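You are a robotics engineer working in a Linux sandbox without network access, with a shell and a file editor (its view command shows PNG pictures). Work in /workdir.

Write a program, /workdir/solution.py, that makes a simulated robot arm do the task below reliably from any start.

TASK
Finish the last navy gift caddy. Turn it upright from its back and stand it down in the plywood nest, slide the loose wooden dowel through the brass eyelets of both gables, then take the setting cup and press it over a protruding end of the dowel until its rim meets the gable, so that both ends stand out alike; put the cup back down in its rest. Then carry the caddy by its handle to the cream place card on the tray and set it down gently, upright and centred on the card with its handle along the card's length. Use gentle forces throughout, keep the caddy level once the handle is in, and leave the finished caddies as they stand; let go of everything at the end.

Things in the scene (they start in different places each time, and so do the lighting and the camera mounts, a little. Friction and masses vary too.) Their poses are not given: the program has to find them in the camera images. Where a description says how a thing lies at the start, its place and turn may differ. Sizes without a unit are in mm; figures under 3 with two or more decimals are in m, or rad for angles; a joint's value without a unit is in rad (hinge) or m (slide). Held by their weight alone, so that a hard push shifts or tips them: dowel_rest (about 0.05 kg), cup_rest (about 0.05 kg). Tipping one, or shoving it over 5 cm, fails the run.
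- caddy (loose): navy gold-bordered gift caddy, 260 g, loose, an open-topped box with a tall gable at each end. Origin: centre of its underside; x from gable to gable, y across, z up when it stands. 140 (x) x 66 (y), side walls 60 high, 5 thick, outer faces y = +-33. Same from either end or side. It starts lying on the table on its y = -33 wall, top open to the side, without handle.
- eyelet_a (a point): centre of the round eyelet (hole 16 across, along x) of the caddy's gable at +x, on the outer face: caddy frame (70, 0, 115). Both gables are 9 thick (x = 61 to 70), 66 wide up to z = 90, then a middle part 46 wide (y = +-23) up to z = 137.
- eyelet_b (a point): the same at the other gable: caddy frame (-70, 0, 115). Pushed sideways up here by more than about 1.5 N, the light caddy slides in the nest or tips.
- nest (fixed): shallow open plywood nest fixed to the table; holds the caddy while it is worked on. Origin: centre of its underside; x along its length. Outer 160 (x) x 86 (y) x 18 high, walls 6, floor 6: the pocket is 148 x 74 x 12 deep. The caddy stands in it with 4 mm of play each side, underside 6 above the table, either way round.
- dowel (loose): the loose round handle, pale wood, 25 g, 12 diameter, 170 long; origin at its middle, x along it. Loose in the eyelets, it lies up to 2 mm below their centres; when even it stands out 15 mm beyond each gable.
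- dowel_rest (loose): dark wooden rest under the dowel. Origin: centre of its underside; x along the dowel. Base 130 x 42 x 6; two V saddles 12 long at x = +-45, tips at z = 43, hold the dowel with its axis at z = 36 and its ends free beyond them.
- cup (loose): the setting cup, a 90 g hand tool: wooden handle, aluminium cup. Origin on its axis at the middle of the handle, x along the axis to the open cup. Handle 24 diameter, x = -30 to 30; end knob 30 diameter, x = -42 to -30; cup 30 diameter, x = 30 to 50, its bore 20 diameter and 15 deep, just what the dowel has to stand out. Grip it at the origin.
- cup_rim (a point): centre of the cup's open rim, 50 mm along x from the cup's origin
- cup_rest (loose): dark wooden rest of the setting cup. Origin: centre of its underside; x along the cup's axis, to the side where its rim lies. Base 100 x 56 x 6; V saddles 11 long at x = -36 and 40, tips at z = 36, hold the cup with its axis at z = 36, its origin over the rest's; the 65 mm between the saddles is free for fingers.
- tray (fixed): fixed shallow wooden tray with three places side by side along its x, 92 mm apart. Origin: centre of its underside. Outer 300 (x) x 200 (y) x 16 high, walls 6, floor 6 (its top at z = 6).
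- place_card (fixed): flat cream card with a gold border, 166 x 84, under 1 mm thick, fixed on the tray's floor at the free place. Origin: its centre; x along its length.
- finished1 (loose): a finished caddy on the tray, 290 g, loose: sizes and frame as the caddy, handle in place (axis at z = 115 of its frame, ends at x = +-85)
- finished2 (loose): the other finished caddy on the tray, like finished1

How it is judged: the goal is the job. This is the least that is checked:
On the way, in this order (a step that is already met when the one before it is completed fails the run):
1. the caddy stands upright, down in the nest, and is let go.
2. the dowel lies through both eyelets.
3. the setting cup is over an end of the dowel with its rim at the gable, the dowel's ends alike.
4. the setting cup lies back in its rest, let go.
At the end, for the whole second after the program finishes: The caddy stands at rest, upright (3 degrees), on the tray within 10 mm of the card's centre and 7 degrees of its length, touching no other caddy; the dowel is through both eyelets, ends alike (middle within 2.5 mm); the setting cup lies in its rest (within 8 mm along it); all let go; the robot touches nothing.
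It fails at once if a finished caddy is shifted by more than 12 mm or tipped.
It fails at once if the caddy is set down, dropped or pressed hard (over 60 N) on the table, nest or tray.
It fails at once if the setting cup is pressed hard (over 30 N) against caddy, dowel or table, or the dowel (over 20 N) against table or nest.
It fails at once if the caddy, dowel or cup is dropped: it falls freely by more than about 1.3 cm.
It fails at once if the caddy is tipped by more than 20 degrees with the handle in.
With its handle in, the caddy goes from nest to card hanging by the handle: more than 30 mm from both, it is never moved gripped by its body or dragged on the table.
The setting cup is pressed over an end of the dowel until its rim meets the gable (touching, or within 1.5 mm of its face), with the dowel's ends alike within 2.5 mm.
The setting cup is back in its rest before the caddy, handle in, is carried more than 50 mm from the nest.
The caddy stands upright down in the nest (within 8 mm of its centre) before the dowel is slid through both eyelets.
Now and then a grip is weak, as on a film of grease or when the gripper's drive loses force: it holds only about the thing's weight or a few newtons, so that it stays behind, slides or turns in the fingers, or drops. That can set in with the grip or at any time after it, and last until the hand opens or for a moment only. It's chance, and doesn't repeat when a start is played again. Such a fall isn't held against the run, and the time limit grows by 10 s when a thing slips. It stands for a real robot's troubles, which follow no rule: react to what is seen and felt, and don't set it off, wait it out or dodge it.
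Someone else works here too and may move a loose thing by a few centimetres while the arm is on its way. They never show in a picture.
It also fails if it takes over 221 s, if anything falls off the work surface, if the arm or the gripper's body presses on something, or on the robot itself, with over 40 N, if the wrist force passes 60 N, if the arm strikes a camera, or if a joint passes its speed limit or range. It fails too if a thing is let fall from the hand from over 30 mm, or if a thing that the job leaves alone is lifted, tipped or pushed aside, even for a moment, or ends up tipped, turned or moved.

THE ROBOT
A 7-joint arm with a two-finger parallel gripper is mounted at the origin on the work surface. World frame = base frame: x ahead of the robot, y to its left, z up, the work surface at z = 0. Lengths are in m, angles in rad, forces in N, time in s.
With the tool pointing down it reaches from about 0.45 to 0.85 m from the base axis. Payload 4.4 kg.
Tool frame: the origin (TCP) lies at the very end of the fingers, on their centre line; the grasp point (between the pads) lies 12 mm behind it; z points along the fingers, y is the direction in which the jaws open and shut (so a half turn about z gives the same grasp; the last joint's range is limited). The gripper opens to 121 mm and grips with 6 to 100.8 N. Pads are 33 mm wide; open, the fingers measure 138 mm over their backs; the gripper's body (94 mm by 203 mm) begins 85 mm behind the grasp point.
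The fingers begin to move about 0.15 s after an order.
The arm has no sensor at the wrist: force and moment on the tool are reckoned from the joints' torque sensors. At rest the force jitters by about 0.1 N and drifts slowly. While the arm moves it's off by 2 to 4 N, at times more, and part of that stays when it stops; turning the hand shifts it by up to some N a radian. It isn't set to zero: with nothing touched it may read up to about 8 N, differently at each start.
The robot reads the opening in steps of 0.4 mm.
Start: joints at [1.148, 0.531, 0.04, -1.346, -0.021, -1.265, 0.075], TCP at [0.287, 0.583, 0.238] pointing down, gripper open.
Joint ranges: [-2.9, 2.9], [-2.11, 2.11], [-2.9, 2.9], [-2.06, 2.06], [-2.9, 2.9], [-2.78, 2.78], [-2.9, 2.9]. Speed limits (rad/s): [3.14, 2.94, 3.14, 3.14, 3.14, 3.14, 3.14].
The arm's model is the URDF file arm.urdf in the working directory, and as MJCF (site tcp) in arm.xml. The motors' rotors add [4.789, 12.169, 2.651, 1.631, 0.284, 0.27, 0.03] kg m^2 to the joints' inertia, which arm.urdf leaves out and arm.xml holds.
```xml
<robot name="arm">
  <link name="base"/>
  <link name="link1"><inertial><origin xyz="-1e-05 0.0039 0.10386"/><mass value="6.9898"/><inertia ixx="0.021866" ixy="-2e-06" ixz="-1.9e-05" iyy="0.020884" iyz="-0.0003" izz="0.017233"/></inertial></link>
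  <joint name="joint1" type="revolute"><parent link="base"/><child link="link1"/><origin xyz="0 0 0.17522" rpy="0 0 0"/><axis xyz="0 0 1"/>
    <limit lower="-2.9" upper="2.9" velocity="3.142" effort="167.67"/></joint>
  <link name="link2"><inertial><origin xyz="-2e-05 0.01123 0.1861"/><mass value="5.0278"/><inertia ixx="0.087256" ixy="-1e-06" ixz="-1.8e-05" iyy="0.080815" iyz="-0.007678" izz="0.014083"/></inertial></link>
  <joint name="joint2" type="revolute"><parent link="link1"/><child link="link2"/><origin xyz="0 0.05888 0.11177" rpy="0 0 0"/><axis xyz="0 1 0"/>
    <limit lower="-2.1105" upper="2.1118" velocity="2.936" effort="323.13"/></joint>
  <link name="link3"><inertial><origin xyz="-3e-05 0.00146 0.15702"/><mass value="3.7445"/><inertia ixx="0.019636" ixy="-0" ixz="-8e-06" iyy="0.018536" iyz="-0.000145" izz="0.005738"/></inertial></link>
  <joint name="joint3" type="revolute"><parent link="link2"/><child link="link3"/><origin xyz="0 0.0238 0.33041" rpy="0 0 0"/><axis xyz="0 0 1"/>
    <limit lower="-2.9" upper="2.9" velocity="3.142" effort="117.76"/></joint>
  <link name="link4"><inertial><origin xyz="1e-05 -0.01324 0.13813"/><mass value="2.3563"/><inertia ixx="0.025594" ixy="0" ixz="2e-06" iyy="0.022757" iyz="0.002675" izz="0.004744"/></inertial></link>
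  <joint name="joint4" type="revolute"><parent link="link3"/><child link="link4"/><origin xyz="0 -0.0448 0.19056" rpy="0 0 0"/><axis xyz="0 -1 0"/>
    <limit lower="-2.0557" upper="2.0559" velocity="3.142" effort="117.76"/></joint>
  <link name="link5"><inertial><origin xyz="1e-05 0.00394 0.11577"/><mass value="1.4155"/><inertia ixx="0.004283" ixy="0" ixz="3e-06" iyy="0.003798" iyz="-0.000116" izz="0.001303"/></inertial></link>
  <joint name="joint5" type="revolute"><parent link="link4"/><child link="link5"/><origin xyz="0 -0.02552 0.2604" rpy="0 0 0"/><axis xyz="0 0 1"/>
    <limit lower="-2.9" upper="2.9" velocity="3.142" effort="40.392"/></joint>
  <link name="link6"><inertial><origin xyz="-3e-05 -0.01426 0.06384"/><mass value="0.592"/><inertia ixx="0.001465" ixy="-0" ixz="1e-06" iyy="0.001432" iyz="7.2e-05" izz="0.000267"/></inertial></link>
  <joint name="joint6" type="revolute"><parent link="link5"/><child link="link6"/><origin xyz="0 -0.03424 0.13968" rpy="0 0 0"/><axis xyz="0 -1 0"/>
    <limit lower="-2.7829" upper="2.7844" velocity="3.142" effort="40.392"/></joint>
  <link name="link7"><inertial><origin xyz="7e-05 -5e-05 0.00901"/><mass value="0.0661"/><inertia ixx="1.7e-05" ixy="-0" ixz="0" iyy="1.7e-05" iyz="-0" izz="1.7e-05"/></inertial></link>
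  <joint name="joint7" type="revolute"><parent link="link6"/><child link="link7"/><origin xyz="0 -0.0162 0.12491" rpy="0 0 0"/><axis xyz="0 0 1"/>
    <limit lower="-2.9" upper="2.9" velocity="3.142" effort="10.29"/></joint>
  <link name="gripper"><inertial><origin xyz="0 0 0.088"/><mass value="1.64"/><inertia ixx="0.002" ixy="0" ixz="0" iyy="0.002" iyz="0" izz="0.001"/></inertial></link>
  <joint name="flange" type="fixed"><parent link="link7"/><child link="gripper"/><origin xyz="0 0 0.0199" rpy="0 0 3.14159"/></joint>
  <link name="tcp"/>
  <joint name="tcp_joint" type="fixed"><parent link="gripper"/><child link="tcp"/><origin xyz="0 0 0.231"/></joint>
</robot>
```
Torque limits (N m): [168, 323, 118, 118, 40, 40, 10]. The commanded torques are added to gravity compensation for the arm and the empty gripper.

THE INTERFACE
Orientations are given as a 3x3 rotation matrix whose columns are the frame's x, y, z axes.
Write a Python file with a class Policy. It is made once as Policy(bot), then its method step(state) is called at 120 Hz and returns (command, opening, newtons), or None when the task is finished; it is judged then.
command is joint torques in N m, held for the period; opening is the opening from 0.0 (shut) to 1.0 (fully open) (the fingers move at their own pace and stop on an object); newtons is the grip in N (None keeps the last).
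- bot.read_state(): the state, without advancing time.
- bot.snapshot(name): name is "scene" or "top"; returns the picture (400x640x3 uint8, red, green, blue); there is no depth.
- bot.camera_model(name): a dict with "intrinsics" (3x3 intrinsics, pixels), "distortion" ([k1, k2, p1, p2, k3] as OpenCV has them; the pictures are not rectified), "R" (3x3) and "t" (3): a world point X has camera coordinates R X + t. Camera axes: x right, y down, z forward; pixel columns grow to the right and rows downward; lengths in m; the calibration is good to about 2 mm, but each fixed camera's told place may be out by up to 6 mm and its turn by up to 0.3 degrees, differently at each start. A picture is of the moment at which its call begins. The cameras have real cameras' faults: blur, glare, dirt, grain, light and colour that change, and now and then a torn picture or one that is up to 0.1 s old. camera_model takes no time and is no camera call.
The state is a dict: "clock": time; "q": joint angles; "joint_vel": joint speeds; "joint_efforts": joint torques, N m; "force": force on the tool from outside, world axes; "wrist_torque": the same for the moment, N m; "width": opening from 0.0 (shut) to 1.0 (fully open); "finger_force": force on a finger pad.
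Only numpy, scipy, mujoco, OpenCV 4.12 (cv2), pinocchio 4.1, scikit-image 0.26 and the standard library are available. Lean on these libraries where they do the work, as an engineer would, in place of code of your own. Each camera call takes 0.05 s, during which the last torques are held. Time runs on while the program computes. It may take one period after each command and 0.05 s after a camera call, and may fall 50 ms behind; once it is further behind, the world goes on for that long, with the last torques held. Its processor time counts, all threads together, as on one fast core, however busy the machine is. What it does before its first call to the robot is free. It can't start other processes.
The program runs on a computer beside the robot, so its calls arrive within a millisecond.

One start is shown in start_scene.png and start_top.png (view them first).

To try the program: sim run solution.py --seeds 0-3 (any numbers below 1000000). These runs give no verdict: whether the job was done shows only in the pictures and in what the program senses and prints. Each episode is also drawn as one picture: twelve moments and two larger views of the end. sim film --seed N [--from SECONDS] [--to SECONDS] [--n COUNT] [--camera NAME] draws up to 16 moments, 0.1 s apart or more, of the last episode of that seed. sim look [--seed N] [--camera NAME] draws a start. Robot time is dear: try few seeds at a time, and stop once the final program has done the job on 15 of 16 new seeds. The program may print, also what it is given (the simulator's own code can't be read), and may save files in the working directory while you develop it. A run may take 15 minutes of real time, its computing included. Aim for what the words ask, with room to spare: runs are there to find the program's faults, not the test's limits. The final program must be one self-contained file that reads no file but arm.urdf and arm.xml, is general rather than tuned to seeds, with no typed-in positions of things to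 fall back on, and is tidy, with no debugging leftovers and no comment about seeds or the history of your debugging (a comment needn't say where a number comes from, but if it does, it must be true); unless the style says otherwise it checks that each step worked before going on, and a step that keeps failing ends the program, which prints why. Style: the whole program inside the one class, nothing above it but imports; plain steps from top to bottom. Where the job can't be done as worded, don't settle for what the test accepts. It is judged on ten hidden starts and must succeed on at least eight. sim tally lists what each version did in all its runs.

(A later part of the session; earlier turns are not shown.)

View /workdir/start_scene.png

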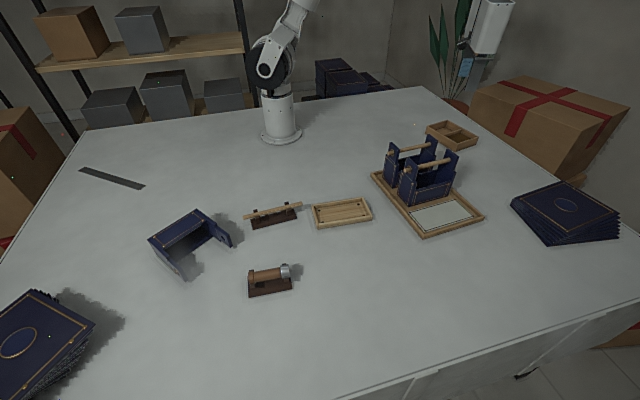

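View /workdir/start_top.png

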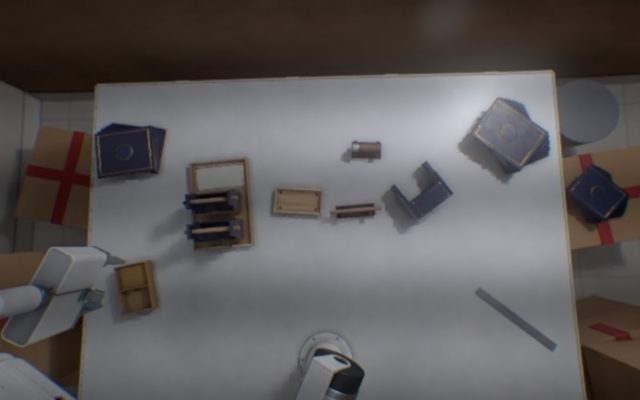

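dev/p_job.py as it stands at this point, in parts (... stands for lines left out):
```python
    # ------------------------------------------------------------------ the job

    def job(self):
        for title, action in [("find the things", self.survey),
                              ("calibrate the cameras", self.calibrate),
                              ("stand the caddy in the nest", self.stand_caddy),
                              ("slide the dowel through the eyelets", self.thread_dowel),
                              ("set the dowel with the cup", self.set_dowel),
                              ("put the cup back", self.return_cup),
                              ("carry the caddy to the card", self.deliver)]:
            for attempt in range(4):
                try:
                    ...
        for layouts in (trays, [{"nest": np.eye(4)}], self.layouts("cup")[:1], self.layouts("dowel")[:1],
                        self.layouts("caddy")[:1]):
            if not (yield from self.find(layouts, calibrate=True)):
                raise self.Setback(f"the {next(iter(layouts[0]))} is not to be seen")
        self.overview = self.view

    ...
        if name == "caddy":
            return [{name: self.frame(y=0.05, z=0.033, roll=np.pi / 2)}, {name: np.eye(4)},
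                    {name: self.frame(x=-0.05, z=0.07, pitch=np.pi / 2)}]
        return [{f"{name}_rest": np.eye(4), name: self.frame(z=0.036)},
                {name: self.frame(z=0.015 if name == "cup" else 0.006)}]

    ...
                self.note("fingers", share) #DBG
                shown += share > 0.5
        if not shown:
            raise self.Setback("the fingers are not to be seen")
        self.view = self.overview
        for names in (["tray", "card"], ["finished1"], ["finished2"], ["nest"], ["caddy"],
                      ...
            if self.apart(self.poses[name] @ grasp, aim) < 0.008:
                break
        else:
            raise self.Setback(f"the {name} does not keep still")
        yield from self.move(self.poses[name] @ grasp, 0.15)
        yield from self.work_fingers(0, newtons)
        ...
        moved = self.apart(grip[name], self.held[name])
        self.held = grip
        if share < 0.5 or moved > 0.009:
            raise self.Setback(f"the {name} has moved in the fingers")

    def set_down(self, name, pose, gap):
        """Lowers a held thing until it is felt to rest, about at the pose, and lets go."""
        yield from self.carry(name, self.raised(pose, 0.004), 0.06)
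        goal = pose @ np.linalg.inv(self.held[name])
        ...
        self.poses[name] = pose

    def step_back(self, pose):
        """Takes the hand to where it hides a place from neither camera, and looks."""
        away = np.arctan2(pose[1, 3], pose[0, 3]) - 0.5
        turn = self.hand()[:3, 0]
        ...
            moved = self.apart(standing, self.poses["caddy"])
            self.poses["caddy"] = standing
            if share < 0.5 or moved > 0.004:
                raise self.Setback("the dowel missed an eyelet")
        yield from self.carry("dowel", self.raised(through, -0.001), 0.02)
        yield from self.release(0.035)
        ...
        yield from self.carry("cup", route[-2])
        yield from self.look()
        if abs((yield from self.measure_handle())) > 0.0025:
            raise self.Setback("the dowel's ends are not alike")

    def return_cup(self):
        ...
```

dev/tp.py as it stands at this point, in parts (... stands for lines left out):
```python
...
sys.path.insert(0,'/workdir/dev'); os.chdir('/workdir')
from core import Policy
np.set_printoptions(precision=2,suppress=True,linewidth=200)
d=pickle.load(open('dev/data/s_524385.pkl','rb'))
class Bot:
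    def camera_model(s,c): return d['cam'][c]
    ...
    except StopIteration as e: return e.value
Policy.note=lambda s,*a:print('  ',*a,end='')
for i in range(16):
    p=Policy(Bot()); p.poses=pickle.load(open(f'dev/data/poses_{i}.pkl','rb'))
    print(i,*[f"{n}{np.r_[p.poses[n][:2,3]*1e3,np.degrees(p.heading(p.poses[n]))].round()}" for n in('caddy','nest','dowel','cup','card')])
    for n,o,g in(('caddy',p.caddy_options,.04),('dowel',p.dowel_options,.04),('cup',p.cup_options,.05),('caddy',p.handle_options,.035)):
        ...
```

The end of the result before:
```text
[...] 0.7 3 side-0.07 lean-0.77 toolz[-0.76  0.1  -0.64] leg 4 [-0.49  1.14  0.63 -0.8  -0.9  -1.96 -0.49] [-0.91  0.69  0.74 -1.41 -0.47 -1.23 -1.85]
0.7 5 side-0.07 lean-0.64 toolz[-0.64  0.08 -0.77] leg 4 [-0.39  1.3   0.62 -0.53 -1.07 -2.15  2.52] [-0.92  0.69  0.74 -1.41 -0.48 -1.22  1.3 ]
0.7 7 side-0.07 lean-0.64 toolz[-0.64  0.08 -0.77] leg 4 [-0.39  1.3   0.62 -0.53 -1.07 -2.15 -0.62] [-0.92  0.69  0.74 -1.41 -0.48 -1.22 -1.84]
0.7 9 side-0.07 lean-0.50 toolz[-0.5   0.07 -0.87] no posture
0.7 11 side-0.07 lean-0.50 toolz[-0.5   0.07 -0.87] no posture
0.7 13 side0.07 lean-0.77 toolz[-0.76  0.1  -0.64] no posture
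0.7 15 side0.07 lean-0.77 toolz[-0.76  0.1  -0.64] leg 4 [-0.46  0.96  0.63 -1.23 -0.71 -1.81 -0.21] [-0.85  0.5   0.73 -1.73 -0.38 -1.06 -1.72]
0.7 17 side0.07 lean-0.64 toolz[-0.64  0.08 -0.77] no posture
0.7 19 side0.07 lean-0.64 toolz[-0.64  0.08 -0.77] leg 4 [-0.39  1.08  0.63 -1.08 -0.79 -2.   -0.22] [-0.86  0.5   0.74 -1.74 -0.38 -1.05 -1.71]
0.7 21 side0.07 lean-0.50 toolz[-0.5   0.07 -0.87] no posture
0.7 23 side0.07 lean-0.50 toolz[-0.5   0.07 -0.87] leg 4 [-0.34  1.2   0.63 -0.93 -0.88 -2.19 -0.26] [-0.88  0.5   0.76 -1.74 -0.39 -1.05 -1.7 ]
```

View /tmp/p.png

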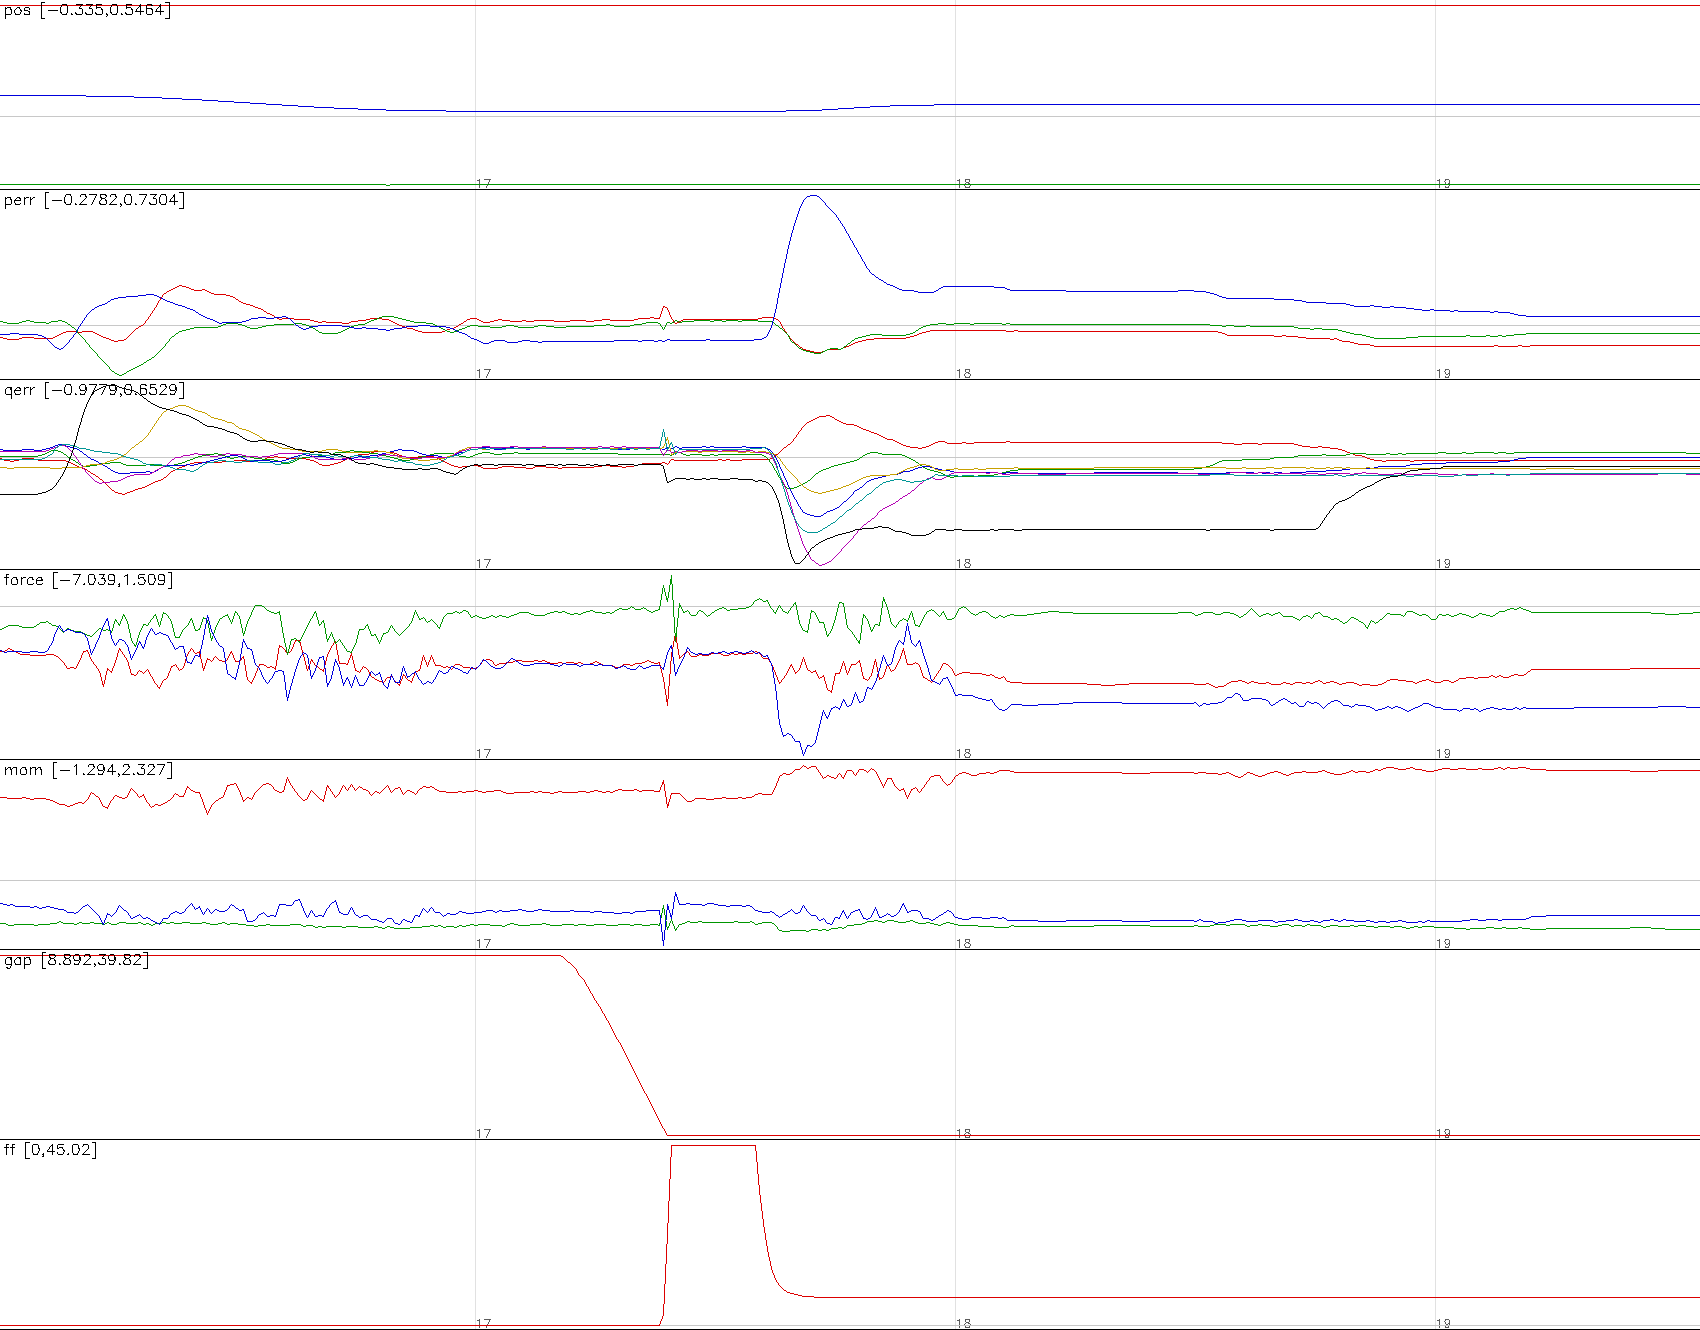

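```bash
cd /workdir/dev; cat > p_job.py <<'E'

    # ------------------------------------------------------------------ the job

    def job(self):
        for title, action, thing in [("find the things", self.survey, None),
                                     ("calibrate the cameras", self.calibrate, None),
                                     ("stand the caddy in the nest", self.stand_caddy, "caddy"),
                                     ("slide the dowel through the eyelets", self.thread_dowel, "dowel"),
                                     ("set the dowel with the cup", self.set_dowel, "cup"),
                                     ("put the cup back", self.return_cup, "cup"),
                                     ("carry the caddy to the card", self.deliver, "caddy")]:
            for attempt in range(self.ATTEMPTS):
                try:
                    if attempt and thing:
                        yield from self.recover(thing)
                    yield from action()
                    break
                except self.Setback as setback:
                    print(f"{self.state['clock']:.1f} s: trying to {title}, but {setback}.")
            else:
                print(f"Stopped: could not {title} in {self.ATTEMPTS} attempts.")
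                if self.held:
                    yield from self.put_back()
                return
            self.note("DONE", title) #DBG
        print(f"{self.state['clock']:.1f} s: the finished caddy stands on the card.")

    def survey(self):
        """Finds everything, bringing the two cameras to agree with each other on the way."""
        places = [self.frame(x=x, z=self.FLOOR, yaw=np.pi / 2) for x in (-0.092, 0, 0.092)]
        trays = [dict(zip(("tray", "card", "finished1", "finished2"), [np.eye(4)] + places[i:] + places[:i]))
                 for i in (0, 1)]
        yield from self.look()
        for layouts in [trays, [{"nest": np.eye(4)}]] + [self.layouts(name)[:1] for name in ("cup", "dowel", "caddy")]:
            if not (yield from self.find(layouts, calibrate=True)):
                raise self.Setback(f"the {next(iter(layouts[0]))} is not to be seen")
        self.overview = self.view

    def calibrate(self):
        """Shows the cameras the fingers, whose place is known, and measures the things again."""
        x, y, _ = self.poses["nest"][:3, 3]
        shown = 0
        for ahead, yaw, roll in [(0.11, 0, 0), (0.11, 0, 0.8), (0.06, -np.pi / 2, 0.8)]:
            q = self.posture(self.frame(x + ahead, y - 0.02, 0.11, roll=roll) @ self.frame(roll=np.pi, yaw=yaw))
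            if q is not None:
                yield from self.travel(q)
                yield from self.look()
                share, _ = yield from self.fit(self.FINGERS, [], calibrate=True)
                shown += share > 0.5
        if not shown:
            raise self.Setback("the fingers are not to be seen")
        self.view = self.overview
        for names in (["tray", "card"], ["finished1"], ["finished2"], ["nest"], ["caddy"],
                      ["dowel_rest", "dowel"], ["cup_rest", "cup"]):
            yield from self.fit(names, self.SLIDING)
        yield from self.fit(["dowel"], [self.along(self.poses["dowel"], 0.005)])

    def stand_caddy(self):
        """Pinches a gable with the tool leaning one way, and leans it the other way to turn the caddy upright."""
        for _ in range(3):
            if self.in_nest():
                return
            lifted, *turning, above, seat = yield from self.pick("caddy", self.caddy_options, 0.009, 45)
            yield from self.carry("caddy", lifted)
            yield from self.inspect("caddy")
            for pose in turning:
                yield from self.carry("caddy", pose)
            yield from self.inspect("caddy")
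            yield from self.carry("caddy", above)
            yield from self.set_down("caddy", seat)
            yield from self.step_back(seat)
            if not (yield from self.verify(["caddy"], self.SLIDING, 4, visible=True)):
                raise self.Setback("the caddy does not stand where it was put")
        if not self.in_nest():
            raise self.Setback("the caddy does not get to the nest")

    def thread_dowel(self):
        """Holds the dowel by one end and slides it in until the fingers are close to the gable."""
        if self.threaded:
            return
        lifted, beside, start, through = yield from self.pick("dowel", self.dowel_options, 0.012, 30)
        yield from self.carry("dowel", lifted)
        yield from self.inspect("dowel")
        yield from self.carry("dowel", beside)
        yield from self.carry("dowel", start)
        way_back = [self.hand()] + self.way_back
        inward = self.twist(start, through) / self.apart(start, through)
        for gable in (0.012, 0.143):  # the way from the start to each gable
            yield from self.carry("dowel", self.nudged(start, inward * (gable - 0.012)), 0.12, way_back)
            yield from self.inspect("dowel")
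            yield from self.carry("dowel", self.nudged(start, inward * (gable - 0.005)), 0.04, way_back)
            yield from self.carry("dowel", self.nudged(start, inward * (gable + 0.006)), 0.02, way_back)
            if (yield from self.caddy_pushed(inward)) > 0.003:
                raise self.Setback("the dowel missed an eyelet")
        yield from self.carry("dowel", self.raised(through, -0.001), 0.02, way_back)
        yield from self.release("dowel")
        self.threaded = True
        yield from self.step_back(through)
        yield from self.measure_handle()

    def set_dowel(self):
        """Presses the cup over the dowel's longer end until the caddy is seen to give a little."""
        lifted, beside, start, seated = yield from self.pick("cup", self.cup_options, 0.024, 30)
        yield from self.carry("cup", lifted)
        yield from self.carry("cup", beside)
        yield from self.carry("cup", start)
        yield from self.inspect("cup")
        way_back = [self.hand()] + self.way_back
        inward = self.along(seated, 1)
        yield from self.carry("cup", self.nudged(seated, -0.014 * inward), 0.05, way_back)
        for overrun in (0.0015, 0.003, 0.0045):
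            yield from self.carry("cup", self.nudged(seated, overrun * inward), 0.012, way_back)
            pushed = yield from self.caddy_pushed(inward)
            if pushed > 0.0007:
                break
        else:
            raise self.Setback("the cup's rim does not meet the gable")
        self.poses["dowel"] = self.poses["caddy"] @ self.frame(z=self.HANDLE)
        yield from self.carry("cup", start, 0.06, way_back)
        yield from self.carry("cup", beside, 0.3, way_back[1:])
        yield from self.look()
        if abs((yield from self.measure_handle())) > 0.004:
            raise self.Setback("the dowel's ends are not alike")

    def return_cup(self):
        if not self.held and not self.cup_in_rest():
            for pose in (yield from self.pick("cup", self.cup_return_options, 0.024, 30))[:-2]:
                yield from self.carry("cup", pose)
            yield from self.look()
        if self.held:
            if not (yield from self.verify(["cup_rest"], self.SLIDING, 4)):
                yield from self.find([{"cup_rest": np.eye(4)}], self.poses["cup_rest"])
            seat = self.rolled(self.poses["cup_rest"] @ self.frame(z=0.036), self.lean(self.hand() @ self.held["cup"]))
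            yield from self.carry("cup", self.raised(seat, 0.04))
            yield from self.set_down("cup", seat)
            yield from self.look()
            if not (yield from self.locate("cup") ) or not self.cup_in_rest():
                raise self.Setback("the cup does not lie in its rest")

    def deliver(self):
        """Carries the caddy low by its handle, and lengthwise in between the finished ones."""
        if not self.on_card():
            lifted, gate, above, seat = yield from self.pick("caddy", self.handle_options, 0.012, 40)
            self.held["caddy"] = np.linalg.inv(self.hand()) @ self.raised(self.poses["caddy"], -0.004)
            yield from self.carry("caddy", lifted, 0.15)
            yield from self.inspect("caddy")
            yield from self.carry("caddy", gate, 0.2)
            way_on = [pose @ np.linalg.inv(self.held["caddy"]) for pose in (above, seat)]
            yield from self.carry("caddy", above, 0.2, way_on)
            yield from self.set_down("caddy", seat)
        yield from self.step_back(self.poses["card"])
        uneven = yield from self.measure_handle()
        if not self.on_card():
            raise self.Setback("the caddy does not stand on the card")
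        print(f"The handle is measured {1000 * abs(uneven):.1f} mm off centre.")

    # ------------------------------------------------------------------ checks

    def in_nest(self):
        caddy, nest = self.poses["caddy"], self.poses["nest"]
        return (caddy[2, 2] > np.cos(0.035) and abs(caddy[:3, 0] @ nest[:3, 0]) > np.cos(0.08)
                and np.linalg.norm(self.offset(nest, caddy) - [0, 0, self.FLOOR]) < 0.006)

    def on_card(self):
        caddy, card = self.poses["caddy"], self.poses["card"]
        return (caddy[2, 2] > np.cos(0.035) and abs(caddy[:3, 0] @ card[:3, 0]) > np.cos(0.07)
                and np.linalg.norm(self.offset(card, caddy)) < 0.006)

    def cup_in_rest(self):
        cup, rest = self.poses["cup"], self.poses["cup_rest"]
        return cup[:3, 0] @ rest[:3, 0] > 0.99 and np.linalg.norm(self.offset(rest, cup) - [0, 0, 0.036]) < 0.005

    def verify(self, names, freedom, pixels, visible=False):
        """Whether the view leaves things within some pixels of where they are believed; corrects clear differences."""
        belief = dict(self.poses), dict(self.held)
        share, shift = yield from self.fit(names, freedom)
        if not (share > 0.55 and 0.8 < shift < pixels):
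            self.poses, self.held = belief
        return not visible if share is None or np.isnan(share) else share > 0.45 and shift < pixels

    def inspect(self, name):
        """Checks that a thing has not slid or turned between the pads."""
        yield from self.look()
        hand = self.hand()
        lever = (hand @ self.held[name])[:3, 3] - self.transform(hand, [0, 0, -0.012])
        turning = 0.04 * np.r_[np.cross(hand[:3, 1], lever), hand[:3, 1]]
        freedom = [self.along(hand, 0.003, 0), self.along(hand, 0.002, 2), turning]
        if not (yield from self.verify(list(self.held), freedom, 2.5)):
            raise self.Setback(f"the {name} has moved in the fingers")

    def caddy_pushed(self, direction):
        """How far the caddy's eyelets are seen to have given way in a direction."""
        yield from self.look()
        standing = self.poses["caddy"]
        tipping = 0.01 * np.r_[0, 0, 0.07, np.cross([0, 0, 1], direction[:3])]
        yield from self.fit(["caddy"], [0.004 * direction, tipping])
        moved, self.poses["caddy"] = self.poses["caddy"], standing
        eyelets = [0, 0, self.EYELET]
        self.note("pushed", 1e3 * (self.transform(moved, eyelets) - self.transform(standing, eyelets)) @ direction[:3]) #DBG
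        return (self.transform(moved, eyelets) - self.transform(standing, eyelets)) @ direction[:3]

    def measure_handle(self):
        """Checks in the view that the dowel lies in the eyelets; returns how far its middle is off the caddy's."""
        believed = self.offset(self.poses["caddy"], self.poses["dowel"])[0]
        self.poses["dowel"] = self.poses["caddy"] @ self.frame(x=believed, z=self.HANDLE)
        caddy_share, _ = yield from self.fit(["caddy", "dowel"], self.SLIDING)
        dowel_share, _ = yield from self.fit(["dowel"], [self.along(self.poses["caddy"], 0.006)])
        self.note("handle", believed * 1e3, self.offset(self.poses["caddy"], self.poses["dowel"])[0] * 1e3) #DBG
        if caddy_share < 0.45 or dowel_share < 0.35:
            raise self.Setback("the dowel is not seen in the eyelets")
        return self.offset(self.poses["caddy"], self.poses["dowel"])[0]

    def layouts(self, name):
        """The ways in which a loose thing may rest, the way it starts first."""
        if name != "caddy":
            return [{f"{name}_rest": np.eye(4), name: self.frame(z=0.036)},
                    {name: self.frame(z=0.015 if name == "cup" else 0.006)}]
        standing = [self.frame(z=self.FLOOR), self.frame(), self.frame(z=0.011, roll=0.2), self.frame(z=0.01, pitch=0.09)]
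        if self.threaded:
            return [{name: pose, "dowel": pose @ self.frame(z=self.HANDLE)} for pose in standing]
        lying = [self.frame(y=0.05, z=0.033, roll=np.pi / 2), self.frame(x=-0.05, z=0.07, pitch=np.pi / 2)]
        return [{name: pose} for pose in lying + standing]

    def locate(self, name, near=True):
        """Finds a loose thing in the view: resting as before near where it was, or else anywhere and anyhow."""
        if near:
            layout = {part: self.poses[part] for part in self.load(name)}
            if name != "caddy" and self.poses[name][2, 3] > 0.025:
                layout = {f"{name}_rest": self.poses[f"{name}_rest"], **layout}
            origin = self.frame(*self.transform(self.poses[name], [0, 0, 0.05 * (name == "caddy")])[:2])
            found = yield from self.find([{part: np.linalg.inv(origin) @ pose for part, pose in layout.items()}], origin)
        else:
            found = yield from self.find(self.layouts(name))
            if found and name == "caddy":
                yield from self.verify(self.load(name), np.diag([0.004] * 3 + [0.08] * 3), 8)
        if found and "dowel" in self.load(name) or name == "cup":
            rod = self.load(name)[-1]
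            yield from self.fit([rod], [self.along(self.poses[rod], 0.005 if rod == "dowel" else 0.001)])
        return found

    # ------------------------------------------------------------------ ways to take hold of and move each thing

    def load(self, name):
        """What moves when a thing is moved."""
        return [name, "dowel"] if name == "caddy" and self.threaded else [name]

    def caddy_options(self):
        """To the nest at once or, failing that, first to a handier pose on the table."""
        caddy, nest = self.poses["caddy"], self.poses["nest"]
        seats = [(nest @ self.frame(z=self.FLOOR, yaw=turn), 0) for turn in (0, np.pi)]
        if caddy[2, 2] < 0.9:
            x, y, _ = self.transform(caddy, [0, 0, 0.04])
            seats += [(self.frame(x, y, yaw=turn), 8) for turn in np.radians(range(0, 360, 45))]
        for (seat, penalty), side, lean, flip in itertools.product(
                seats, (-1, 1), np.radians([0, 30, -30, 40, -40, 50, -50, 60, -60]), (0, np.pi)):
            grasp = (self.frame(x=side * (self.GABLE - 0.0045), z=0.088, roll=lean)
                     @ self.frame(z=-0.012, roll=np.pi, yaw=np.pi / 2 + flip))
            start, end = caddy @ grasp, self.raised(seat @ grasp, 0.035)
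            if start[2, 2] < (0.1 if abs(caddy[2, 0]) > 0.9 else -0.45):
                hanging = [self.frame(*pose[:2, 3], 0.155, roll=np.pi, yaw=np.arctan2(pose[1, 1], pose[0, 1]) + np.pi / 2)
                           for pose in (start, end)]
                route = [pose @ np.linalg.inv(grasp) for pose in (self.raised(start, 0.025), *hanging, end)]
                yield grasp, route + [seat], penalty + sum(2 * (1 - pose[2, 2] ** 2) ** 2 for pose in (start, end))

    def rolled(self, pose, lean):
        """A rod's pose, turned about its axis so that its z leans from upright towards the robot's base."""
        level = self.frame(*pose[:3, 3], pitch=-np.arcsin(pose[2, 0]), yaw=np.arctan2(pose[1, 0], pose[0, 0]))
        return level @ self.frame(roll=lean * np.sign(level[:3, 1] @ level[:3, 3]))

    def lean(self, pose):
        return np.arcsin(pose[2, 1]) * np.sign(pose[:3, 1] @ pose[:3, 3])

    def approach(self, rod, start, height):
        """Lifts a rod off its support and takes it beside a start pose, to which it then moves sideways."""
        across = np.cross([0, 0, 1], start[:3, 0])
        beside = self.nudged(start, np.r_[across * (across @ (rod[:3, 3] - start[:3, 3])), 0, 0, 0])
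        return [self.raised(rod, height - 0.012 - rod[2, 3]), self.raised(beside, height - beside[2, 3]), start]

    def rod_grasp(self, rod, x, flip):
        return self.frame(x=x, z=-min(0.012, rod[2, 3] - 0.0015), roll=np.pi, yaw=flip)

    def dowel_options(self):
        dowel, caddy = self.poses["dowel"], self.poses["caddy"]
        for first, second, height, end, flip in itertools.product(
                (0, -0.25, -0.45), (0.2, 0, -0.2), (0.075, 0.17), (0, np.pi), (0, np.pi)):
            turned = np.linalg.inv(dowel) @ self.rolled(dowel @ self.frame(yaw=end), first)
            line = caddy @ self.frame(z=self.EYELET, yaw=np.pi * (self.offset(caddy, self.poses["tray"])[0] < 0))
            start, through = (self.rolled(line @ self.frame(x=x), second) @ np.linalg.inv(turned) for x in (-0.167, -0.009))
            yield (turned @ self.rod_grasp(dowel, -0.0795, flip), self.approach(dowel, start, height) + [through],
                   10 * height - first + 3 * (0.2 - second))

    def cup_options(self):
        """The tool leans towards the base if it can, so that the scene camera sees the cup under the hand."""
        cup, caddy = self.poses["cup"], self.poses["caddy"]
        to_tray = np.sign(self.offset(caddy, self.poses["tray"])[0])
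        push = -to_tray if to_tray * self.offset(caddy, self.poses["dowel"])[0] > 0.003 else to_tray
        line = caddy @ self.frame(z=self.EYELET - 0.001, yaw=np.pi * (push < 0))
        for first, second, height, flip in itertools.product((0.3, 0, -0.25), (0.3, 0.15, 0, -0.2), (0.08, 0.17), (0, np.pi)):
            turned = np.linalg.inv(cup) @ self.rolled(cup, first)
            start, seated = (self.rolled(line @ self.frame(x=-self.GABLE - 0.05 - x), second) @ np.linalg.inv(turned)
                             for x in (0.04, 0))
            yield (turned @ self.rod_grasp(cup, 0, flip), self.approach(cup, start, height) + [seated],
                   10 * height + 3 * (0.6 - first - second))

    def cup_return_options(self):
        cup, seat = self.poses["cup"], self.poses["cup_rest"] @ self.frame(z=0.036)
        for lean, height, flip in itertools.product((0, -0.25), (0.08, 0.17), (0, np.pi)):
            turned = np.linalg.inv(cup) @ self.rolled(cup, lean)
            route = [self.raised(pose, height - pose[2, 3]) for pose in (cup, seat)] + [self.raised(seat, 0.04), seat]
            yield turned @ self.rod_grasp(cup, 0, flip), route, 10 * height - lean

    def handle_options(self):
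        caddy, card = self.poses["caddy"], self.poses["card"]
        if caddy[:3, 0] @ card[:3, 0] < 0:
            card = card @ self.frame(yaw=np.pi)
        gate = card @ self.frame(x=np.clip(self.offset(card, caddy)[0], -0.2, 0.2))
        for height, lean, flip in itertools.product((0.032, 0.065, 0.16), (0, -0.25, -0.45), (0, np.pi)):
            handle = self.rolled(caddy @ self.frame(z=self.HANDLE), lean)
            grasp = np.linalg.inv(caddy) @ handle @ self.frame(z=-0.02, roll=np.pi, yaw=flip)
            route = [self.raised(pose, height - pose[2, 3]) for pose in (caddy, gate, card)]
            yield grasp, route + [card], 30 * height - lean

    # ------------------------------------------------------------------ picking up, putting down, recovering

    def pick(self, name, options, width, newtons):
        """Reaches for a thing, makes sure from close by that it is still there, and grips it; returns its route."""
        gap, settled = self.OPEN_GAP[name], False
        for _ in range(4):
            grasp, route, above = yield from self.choose(name, options(), gap)
            self.opening = gap / self.STROKE
            yield from self.travel(above)
            belief = dict(self.poses)
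            yield from self.look()
            found = yield from self.locate(name)
            moved, self.poses = self.apart(belief[name], self.poses[name]), dict(belief)
            self.note("moved", name, found, moved * 1e3) #DBG
            if settled or found and moved < 0.005:
                break
            yield from self.step_back(belief[name])
            if not (yield from self.locate(name)):
                raise self.Setback(f"the {name} is gone from its place")
            settled = self.apart(belief[name], self.poses[name]) < 0.005
            self.note("relocated", name, self.twist(belief[name], self.poses[name]) * 1e3) #DBG
        else:
            raise self.Setback(f"the {name} does not keep still")
        yield from self.move(self.poses[name] @ grasp, 0.15)
        yield from self.work_fingers(0, newtons)
        self.note("gap", self.gap() * 1e3, self.state["finger_force"]) #DBG
        self.held = {part: np.linalg.inv(self.hand()) @ self.poses[part] for part in self.load(name)}
        self.gripped_gap, self.way_back = self.gap(), [self.hand()]
        if abs(self.gap() - width) > 0.002 or self.slipping():
            raise self.Setback(f"the fingers have no hold of the {name}")
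        return route

    def carry(self, name, pose, speed=0.3, way_back=None):
        """Moves a held thing straight to a pose, noting the way to a safe place in case it slips."""
        self.way_back = way_back or [self.hand()] + self.way_back
        yield from self.move(pose @ np.linalg.inv(self.held[name]), speed)

    def set_down(self, name, pose):
        """Lowers a held thing until it is felt to rest, about at the pose, and lets go."""
        goal = pose @ np.linalg.inv(self.held[name])
        slack = 0.004 * (len(self.held) > 1)  # the handle's play in the eyelets
        if not (yield from self.feel(self.raised(goal, 0.003), 0.04, 7)):
            if self.hand()[2, 3] - goal[2, 3] > 0.007 and not slack:
                raise self.Setback(f"the {name} catches on something")
        else:
            self.way_back = [goal]
            yield from self.feel(self.raised(goal, -0.002 - slack), 0.012, 5)
        self.note("set down", name, (self.hand(self.state["q"])[2, 3] - goal[2, 3]) * 1e3) #DBG
        self.held = {part: np.linalg.inv(self.hand()) @ goal @ grip for part, grip in self.held.items()}
        yield from self.release(name)

    def release(self, name):
        """Lets go, and lifts the hand clear."""
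        self.poses.update({part: self.hand() @ grip for part, grip in self.held.items()})
        self.held = {}
        yield from self.work_fingers(self.OPEN_GAP[name], 10)
        yield from self.move(self.raised(self.hand(), self.HOVER))

    def step_back(self, pose):
        """Takes the hand to where it hides a place from neither camera, and looks."""
        bearing = np.arctan2(pose[1, 3], pose[0, 3])
        q = self.posture(self.frame(yaw=bearing + (0.7 if bearing < -0.35 else -0.5)) @ self.frame(x=0.55, z=0.2, roll=np.pi))
        q[6] = self.target[6]
        yield from self.travel(q)
        yield from self.look()

    def put_back(self):
        """Takes what slips in the hand to a safe place, lowers it until it rests and lets go."""
        name = next(iter(self.held))
        self.gripped_gap = None
        stops = self.way_back
        while stops and self.gap() > 0.004:
            if not (yield from self.feel(stops.pop(0), 0.15 if stops else 0.04, 6)):
                break
            if name == "dowel" and len(stops) > 1:
                try:
                    yield from self.inspect(name)
                except self.Setback:
                    self.newtons = 6
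                    stops = self.way_to_table() or stops
                    name = "drooping dowel"
        if self.gap() > 0.004:
            floor = stops[-1][2, 3] if stops else self.hand()[2, 3] - 0.006 * (len(self.held) > 1)
            for self.newtons in (self.newtons, 6):
                yield from self.feel(self.raised(self.hand(), min(0, floor - self.hand()[2, 3])), 0.03, 5)
        yield from self.release(next(iter(self.held)))

    def way_to_table(self):
        """Tool poses that draw a drooping dowel backwards and down on to a free part of the table."""
        hand = self.hand()
        dowel = self.rolled(hand @ self.held["dowel"], 0)
        back = (hand[:3, 3] - dowel[:3, 3]) @ dowel[:3, 0] * dowel[:3, 0]
        back /= np.linalg.norm(back)
        upright = self.frame(*hand[:3, 3], roll=np.pi, yaw=np.arctan2(hand[1, 0], hand[0, 0]))
        for distance, aside in itertools.product((0.12, 0.18, 0.24), (0, 0.04, -0.04, 0.08, -0.08, 0.12, -0.12)):
            first = self.nudged(upright, np.r_[aside * np.cross([0, 0, 1], back) + (distance - 0.12) * back, 0, 0, 0])
            last = self.nudged(first, np.r_[0.12 * back[:2], 0.002 - hand[2, 3], 0, 0, 0])
            path = self.trace(self.target, self.raised(last, 0.012), 0.04)
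            if path is not None and self.clearance(path[-1:], self.OPEN_GAP["dowel"]) > 0.011:
                return [first, last]
        return []

    def recover(self, name):
        """Empties the hand, takes it out of the picture and finds out where a thing has got to."""
        if self.held:
            yield from self.put_back()
        else:
            self.opening = max(self.opening, self.OPEN_GAP[name] / self.STROKE)
            yield from self.feel(self.raised(self.hand(), np.clip(0.18 - self.hand()[2, 3], 0, self.HOVER)), 0.15, 10)
        yield from self.travel(np.r_[self.home[:6], self.target[6]])
        yield from self.look()
        if name == "dowel" and self.threaded:
            self.threaded = False
            try:
                yield from self.measure_handle()
                self.threaded = True
                return
            except self.Setback:
                pass
        if not (yield from self.locate(name, near=False)):
            raise self.Setback(f"the {name} is not to be seen")
        self.note("recovered", name, self.poses[name][:3].ravel()) #DBG
        if name != "caddy":
            yield from self.verify([f"{name}_rest"], self.SLIDING, 6)
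            yield from self.verify(self.load("caddy"), self.SLIDING, 6)
        if self.threaded:
            yield from self.measure_handle()
E
python - <<'E'
from ed import F
h=F('head')
h.rep("    GABLE =","    HANDLE = 0.113  # the axis of a dowel that lies in the eyelets\n    GABLE =")
h.rep("    HOVER = 0.075\n","    HOVER = 0.075\n    OPEN_GAP = {\"caddy\": 0.04, \"dowel\": 0.036, \"cup\": 0.05}\n    ATTEMPTS = 4\n")
h.rep("        self.view = None\n","        self.way_back = []  # tool poses that lead a held thing to a safe place\n        self.view = self.overview = None\n")
m=F('model')
m.between("    @staticmethod\n    def heading","    @staticmethod\n    def transform",'''    @staticmethod
    def along(pose, length, axis=0):
        """The twist that shifts by a length along an axis of a pose."""
        return np.r_[length * pose[:3, axis], 0, 0, 0]

    @staticmethod
    def offset(origin, pose):
        """Where a pose lies in the frame of another."""
        return (np.linalg.inv(origin) @ pose)[:3, 3]

    def apart(self, first, second):
        """How far two poses differ, a turn counting by the way it makes at 0.1 m."""
        return np.linalg.norm(self.twist(first, second) * [1, 1, 1, 0.1, 0.1, 0.1])

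''')
o=F('motion')
o.rep('''        load = [name, "dowel"] if name == "caddy" and self.threaded else [name]
        for swivel, (grasp, route, cost) in itertools.product((0, -0.7, 0.7), options):
            cost += abs(swivel)
            if best and cost + 0.3 > best[0]:
                continue
''','''        load = self.load(name)
        options = [(cost + abs(swivel), swivel, grasp, route) for grasp, route, cost in options for swivel in (0, -0.7, 0.7)]
        for cost, swivel, grasp, route in sorted(options, key=lambda option: option[0]):
            if best and cost + 0.5 > best[0]:
                break
''')
o.rep("            if above is None:\n                continue\n            legs","            yield\n            if above is None:\n                continue\n            legs") if 0 else None
o.between("    def follow","        resting, met",'''    def slipping(self):
        """Whether the fingers have lost their force or their gap on a held thing."""
        return self.gripped_gap is not None and (abs(self.gap() - self.gripped_gap) > 0.0015
                                                 or self.state["finger_force"] < 0.5 * self.newtons)

    def follow(self, path, speed, newtons):
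        """Follows joint angles smoothly, the tool at up to a speed; stops and returns False on meeting a force."""
        distance, angle = np.linalg.norm(self.twist(self.hand(path[0]), self.hand(path[-1])).reshape(2, 3), axis=1)
        sweeps = np.linalg.norm(np.diff(path, axis=0) / self.JOINT_SPEEDS, axis=1)
        times = np.r_[0, np.cumsum(np.hypot(sweeps, distance / speed / len(sweeps)) + 1e-6)]
        duration = max(1.875 * times[-1], np.sqrt(5 * distance), np.sqrt(2 * sweeps.sum()), 0.35)
        spline = CubicSpline(times / times[-1], path)
        braking = self.PERIOD / np.clip(max(distance, sweeps.sum()) / duration, 0.02, 0.3)
''')
o.rep("            slipped |= self.gripped_gap is not None and abs(self.gap() - self.gripped_gap) > 0.0015\n","            slipped |= self.slipping()\n")
o.between("    def carry","    def travel","")
o.between("\n    def release",None,"")
o.rep("np.linspace(self.target, stop, 4), 0.7, 15","np.linspace(self.target, stop, 4), 0.8, 15")
h.rep("    JOINT_LIMITS","    JOINT_SPEEDS = np.array([1.5, 1.5, 1.5, 1.5, 2.0, 2.0, 2.1])\n    JOINT_LIMITS")
v=F('vision')
v.rep('''within the arm's reach or near a point."""''','''within the arm's reach or near a pose."""''')
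v.rep("def search(self, layout, evidence, near, radius):","def search(self, layout, evidence, near):")
v.rep("(near[:2] - radius, near[:2] + radius)","(near[:2, 3] - 0.06, near[:2, 3] + 0.061)")
v.rep("yaws = np.radians(np.arange(0, 360, 6))","yaws = (np.radians(np.arange(0, 360, 6)) if near is None else\n                np.radians(np.arange(-36, 37, 6)) + np.arctan2(near[1, 0], near[0, 0]))")
v.rep("            if near is None or yaw in yaws[::10]:\n                yield\n","            yield\n")
v.rep("near=None, radius=0.06, calibrate","near=None, calibrate")
v.rep("evidence, near, radius)):","evidence, near)):")
v.rep("others = self.poses = {name","self.poses = {name")
v.rep("{**others, **poses}","{**before, **poses}")
v.rep("share = yield from self.fit(list(poses), self.SLIDING, calibrate)\n","share = np.nan_to_num((yield from self.fit(list(poses), self.SLIDING, calibrate))[0])\n")
v.rep('''lie on the edges in the view; returns the share that does.

''','''lie on the edges in the view.

        Returns the share of the outline that does (nan if it is all but hidden), and by how many pixels it moved.
''')
v.rep("information, pull, matches = prior.copy(), -prior @ estimate, []","information, pull, matches, shifts = prior.copy(), -prior @ estimate, [], []")
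v.rep("trust.sum() + 3])","trust.sum()])\n                shifts += list(abs(jacobian[:, :size] @ estimate[:size])[trust > 0.5])")
v.rep("counts.max() / 2].max()) / 2\n","counts.max() / 2].max()) / 2\n        share, shift = (share, np.percentile(shifts, 85)) if len(shifts) >= 16 else (np.nan, np.nan)\n        self.note('fit', names[0], len(freedom), float(share), float(shift), len(shifts), self.twist(np.eye(4), np.linalg.inv(start[names[0]]) @ motion @ start[names[0]]) * 1e3) #DBG\n")
v.rep("        return share\n","        return share, shift\n")
j=F('job')
j.rep("share is None or np.isnan(share)","np.isnan(share)")
j.rep('self.locate("cup") )','self.locate("cup"))')
E
python build.py
cat > tp.py <<'E'
from rl import *
import time
d=pickle.load(open('dev/data/s_524385.pkl','rb'))
class B:
    def camera_model(s,c): return d['cam'][c]
    def read_state(s): return d['st']
LOG=[]; Policy.note=lambda s,*a:LOG.append(a)
PS=[pickle.load(open(f'dev/data/poses_{i}.pkl','rb')) for i in range(16)]
rng=np.random.default_rng(int(sys.argv[1])); p=Policy(B()); N=int(sys.argv[2]); k=0; st={}
groups=[['caddy'],['nest'],['dowel','dowel_rest'],['cup','cup_rest'],['tray','card','finished1','finished2']]
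import mujoco
def sep(p):
    p.held={}; p.arrange(p.home,.1); g=[[i for i in range(p.scene.ngeom) if p.owner[i] in G] for G in groups]
    return min(mujoco.mj_geomDistance(p.scene,p.scene_data,a,b,.1,None) for i in range(5) for j in range(i) for a in g[i] for b in g[j])
while k<N:
    p.poses={}; p.threaded=False; base=rng.integers(16)
    for G in groups:
        src=PS[base if rng.random()<.5 else rng.integers(16)]; j=p.frame(*rng.normal(0,.012 if G==['caddy'] else .005,2))
        for n in G: p.poses[n]=j@src[n]
    if sep(p)<.018: continue
    k+=1; out=[]; flag=0; desc=' '.join(f"{n}{np.r_[p.poses[n][:2,3]*1e3,np.degrees(np.arctan2(p.poses[n][1,0],p.poses[n][0,0]))].round()}" for n in('caddy','nest','dowel','cup','card'))
    p.target=np.array([.1,.7,0,-1.4,0,-1.2,1.5])
    for lab,n,o in(('c','caddy',p.caddy_options),('c2','caddy',p.caddy_options),('d','dowel',p.dowel_options),('u','cup',p.cup_options),('h','caddy',p.handle_options)):
        if lab=='c2' and p.in_nest(): continue
        t=time.process_time()
        try:
            grasp,route,q=run(p.choose(n,o(),p.OPEN_GAP[n])); out.append(f'{lab}:{LOG[-1][2]}'); st.setdefault(lab,[]).append((LOG[-1][2],time.process_time()-t,route[1][2,3],grasp[1,2]))
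            if n!='cup': p.poses[n]=route[-1]
            p.threaded|=n=='dowel'; flag|=LOG[-1][2]>8
        except p.Setback as e: out.append(lab+':FAIL'); flag=1; break
    if flag: print(desc,*out)
for l,v in st.items(): v=np.array(v); print(l,len(v),'cost',np.percentile(v[:,0],[50,90,100]),'time',np.percentile(v[:,1],[50,100]),'high',(v[:,2]>.1).mean())
E
for i in 1 2 3; do OMP_NUM_THREADS=1 python tp.py $i 40 > /tmp/tp$i.txt 2>&1 & done; wait; cat /tmp/tp?.txt
```

```text
c 40 cost [2.48 3.05 3.19] time [0.29 0.52] high 0.075
d 40 cost [5.53 5.92 7.99] time [0.71 1.03] high 0.025
u 40 cost [2.73 3.37 3.74] time [0.11 0.3 ] high 0.0
h 40 cost [1.81 2.24 2.98] time [0.02 0.11] high 0.0
caddy[ 525. -412.  122.] nest[596.  26.  80.] dowel[483.   5. -84.] cup[ 684. -186.   79.] card[425. 407.  88.] c:3.45 d:9.41 u:2.65 h:2.64
c 40 cost [2.55 3.27 4.19] time [0.26 0.61] high 0.15
d 40 cost [5.53 5.83 9.41] time [0.66 1.48] high 0.025
u 40 cost [2.71 3.28 7.41] time [0.09 0.87] high 0.0
h 40 cost [1.56 2.11 2.93] time [0.02 0.2 ] high 0.0
c 40 cost [2.5  3.12 3.69] time [0.32 0.59] high 0.1
d 40 cost [5.57 5.92 6.05] time [0.75 1.28] high 0.0
u 40 cost [2.55 3.24 3.8 ] time [0.09 0.4 ] high 0.0
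h 40 cost [1.56 2.32 2.96] time [0.02 0.11] high 0.0
```

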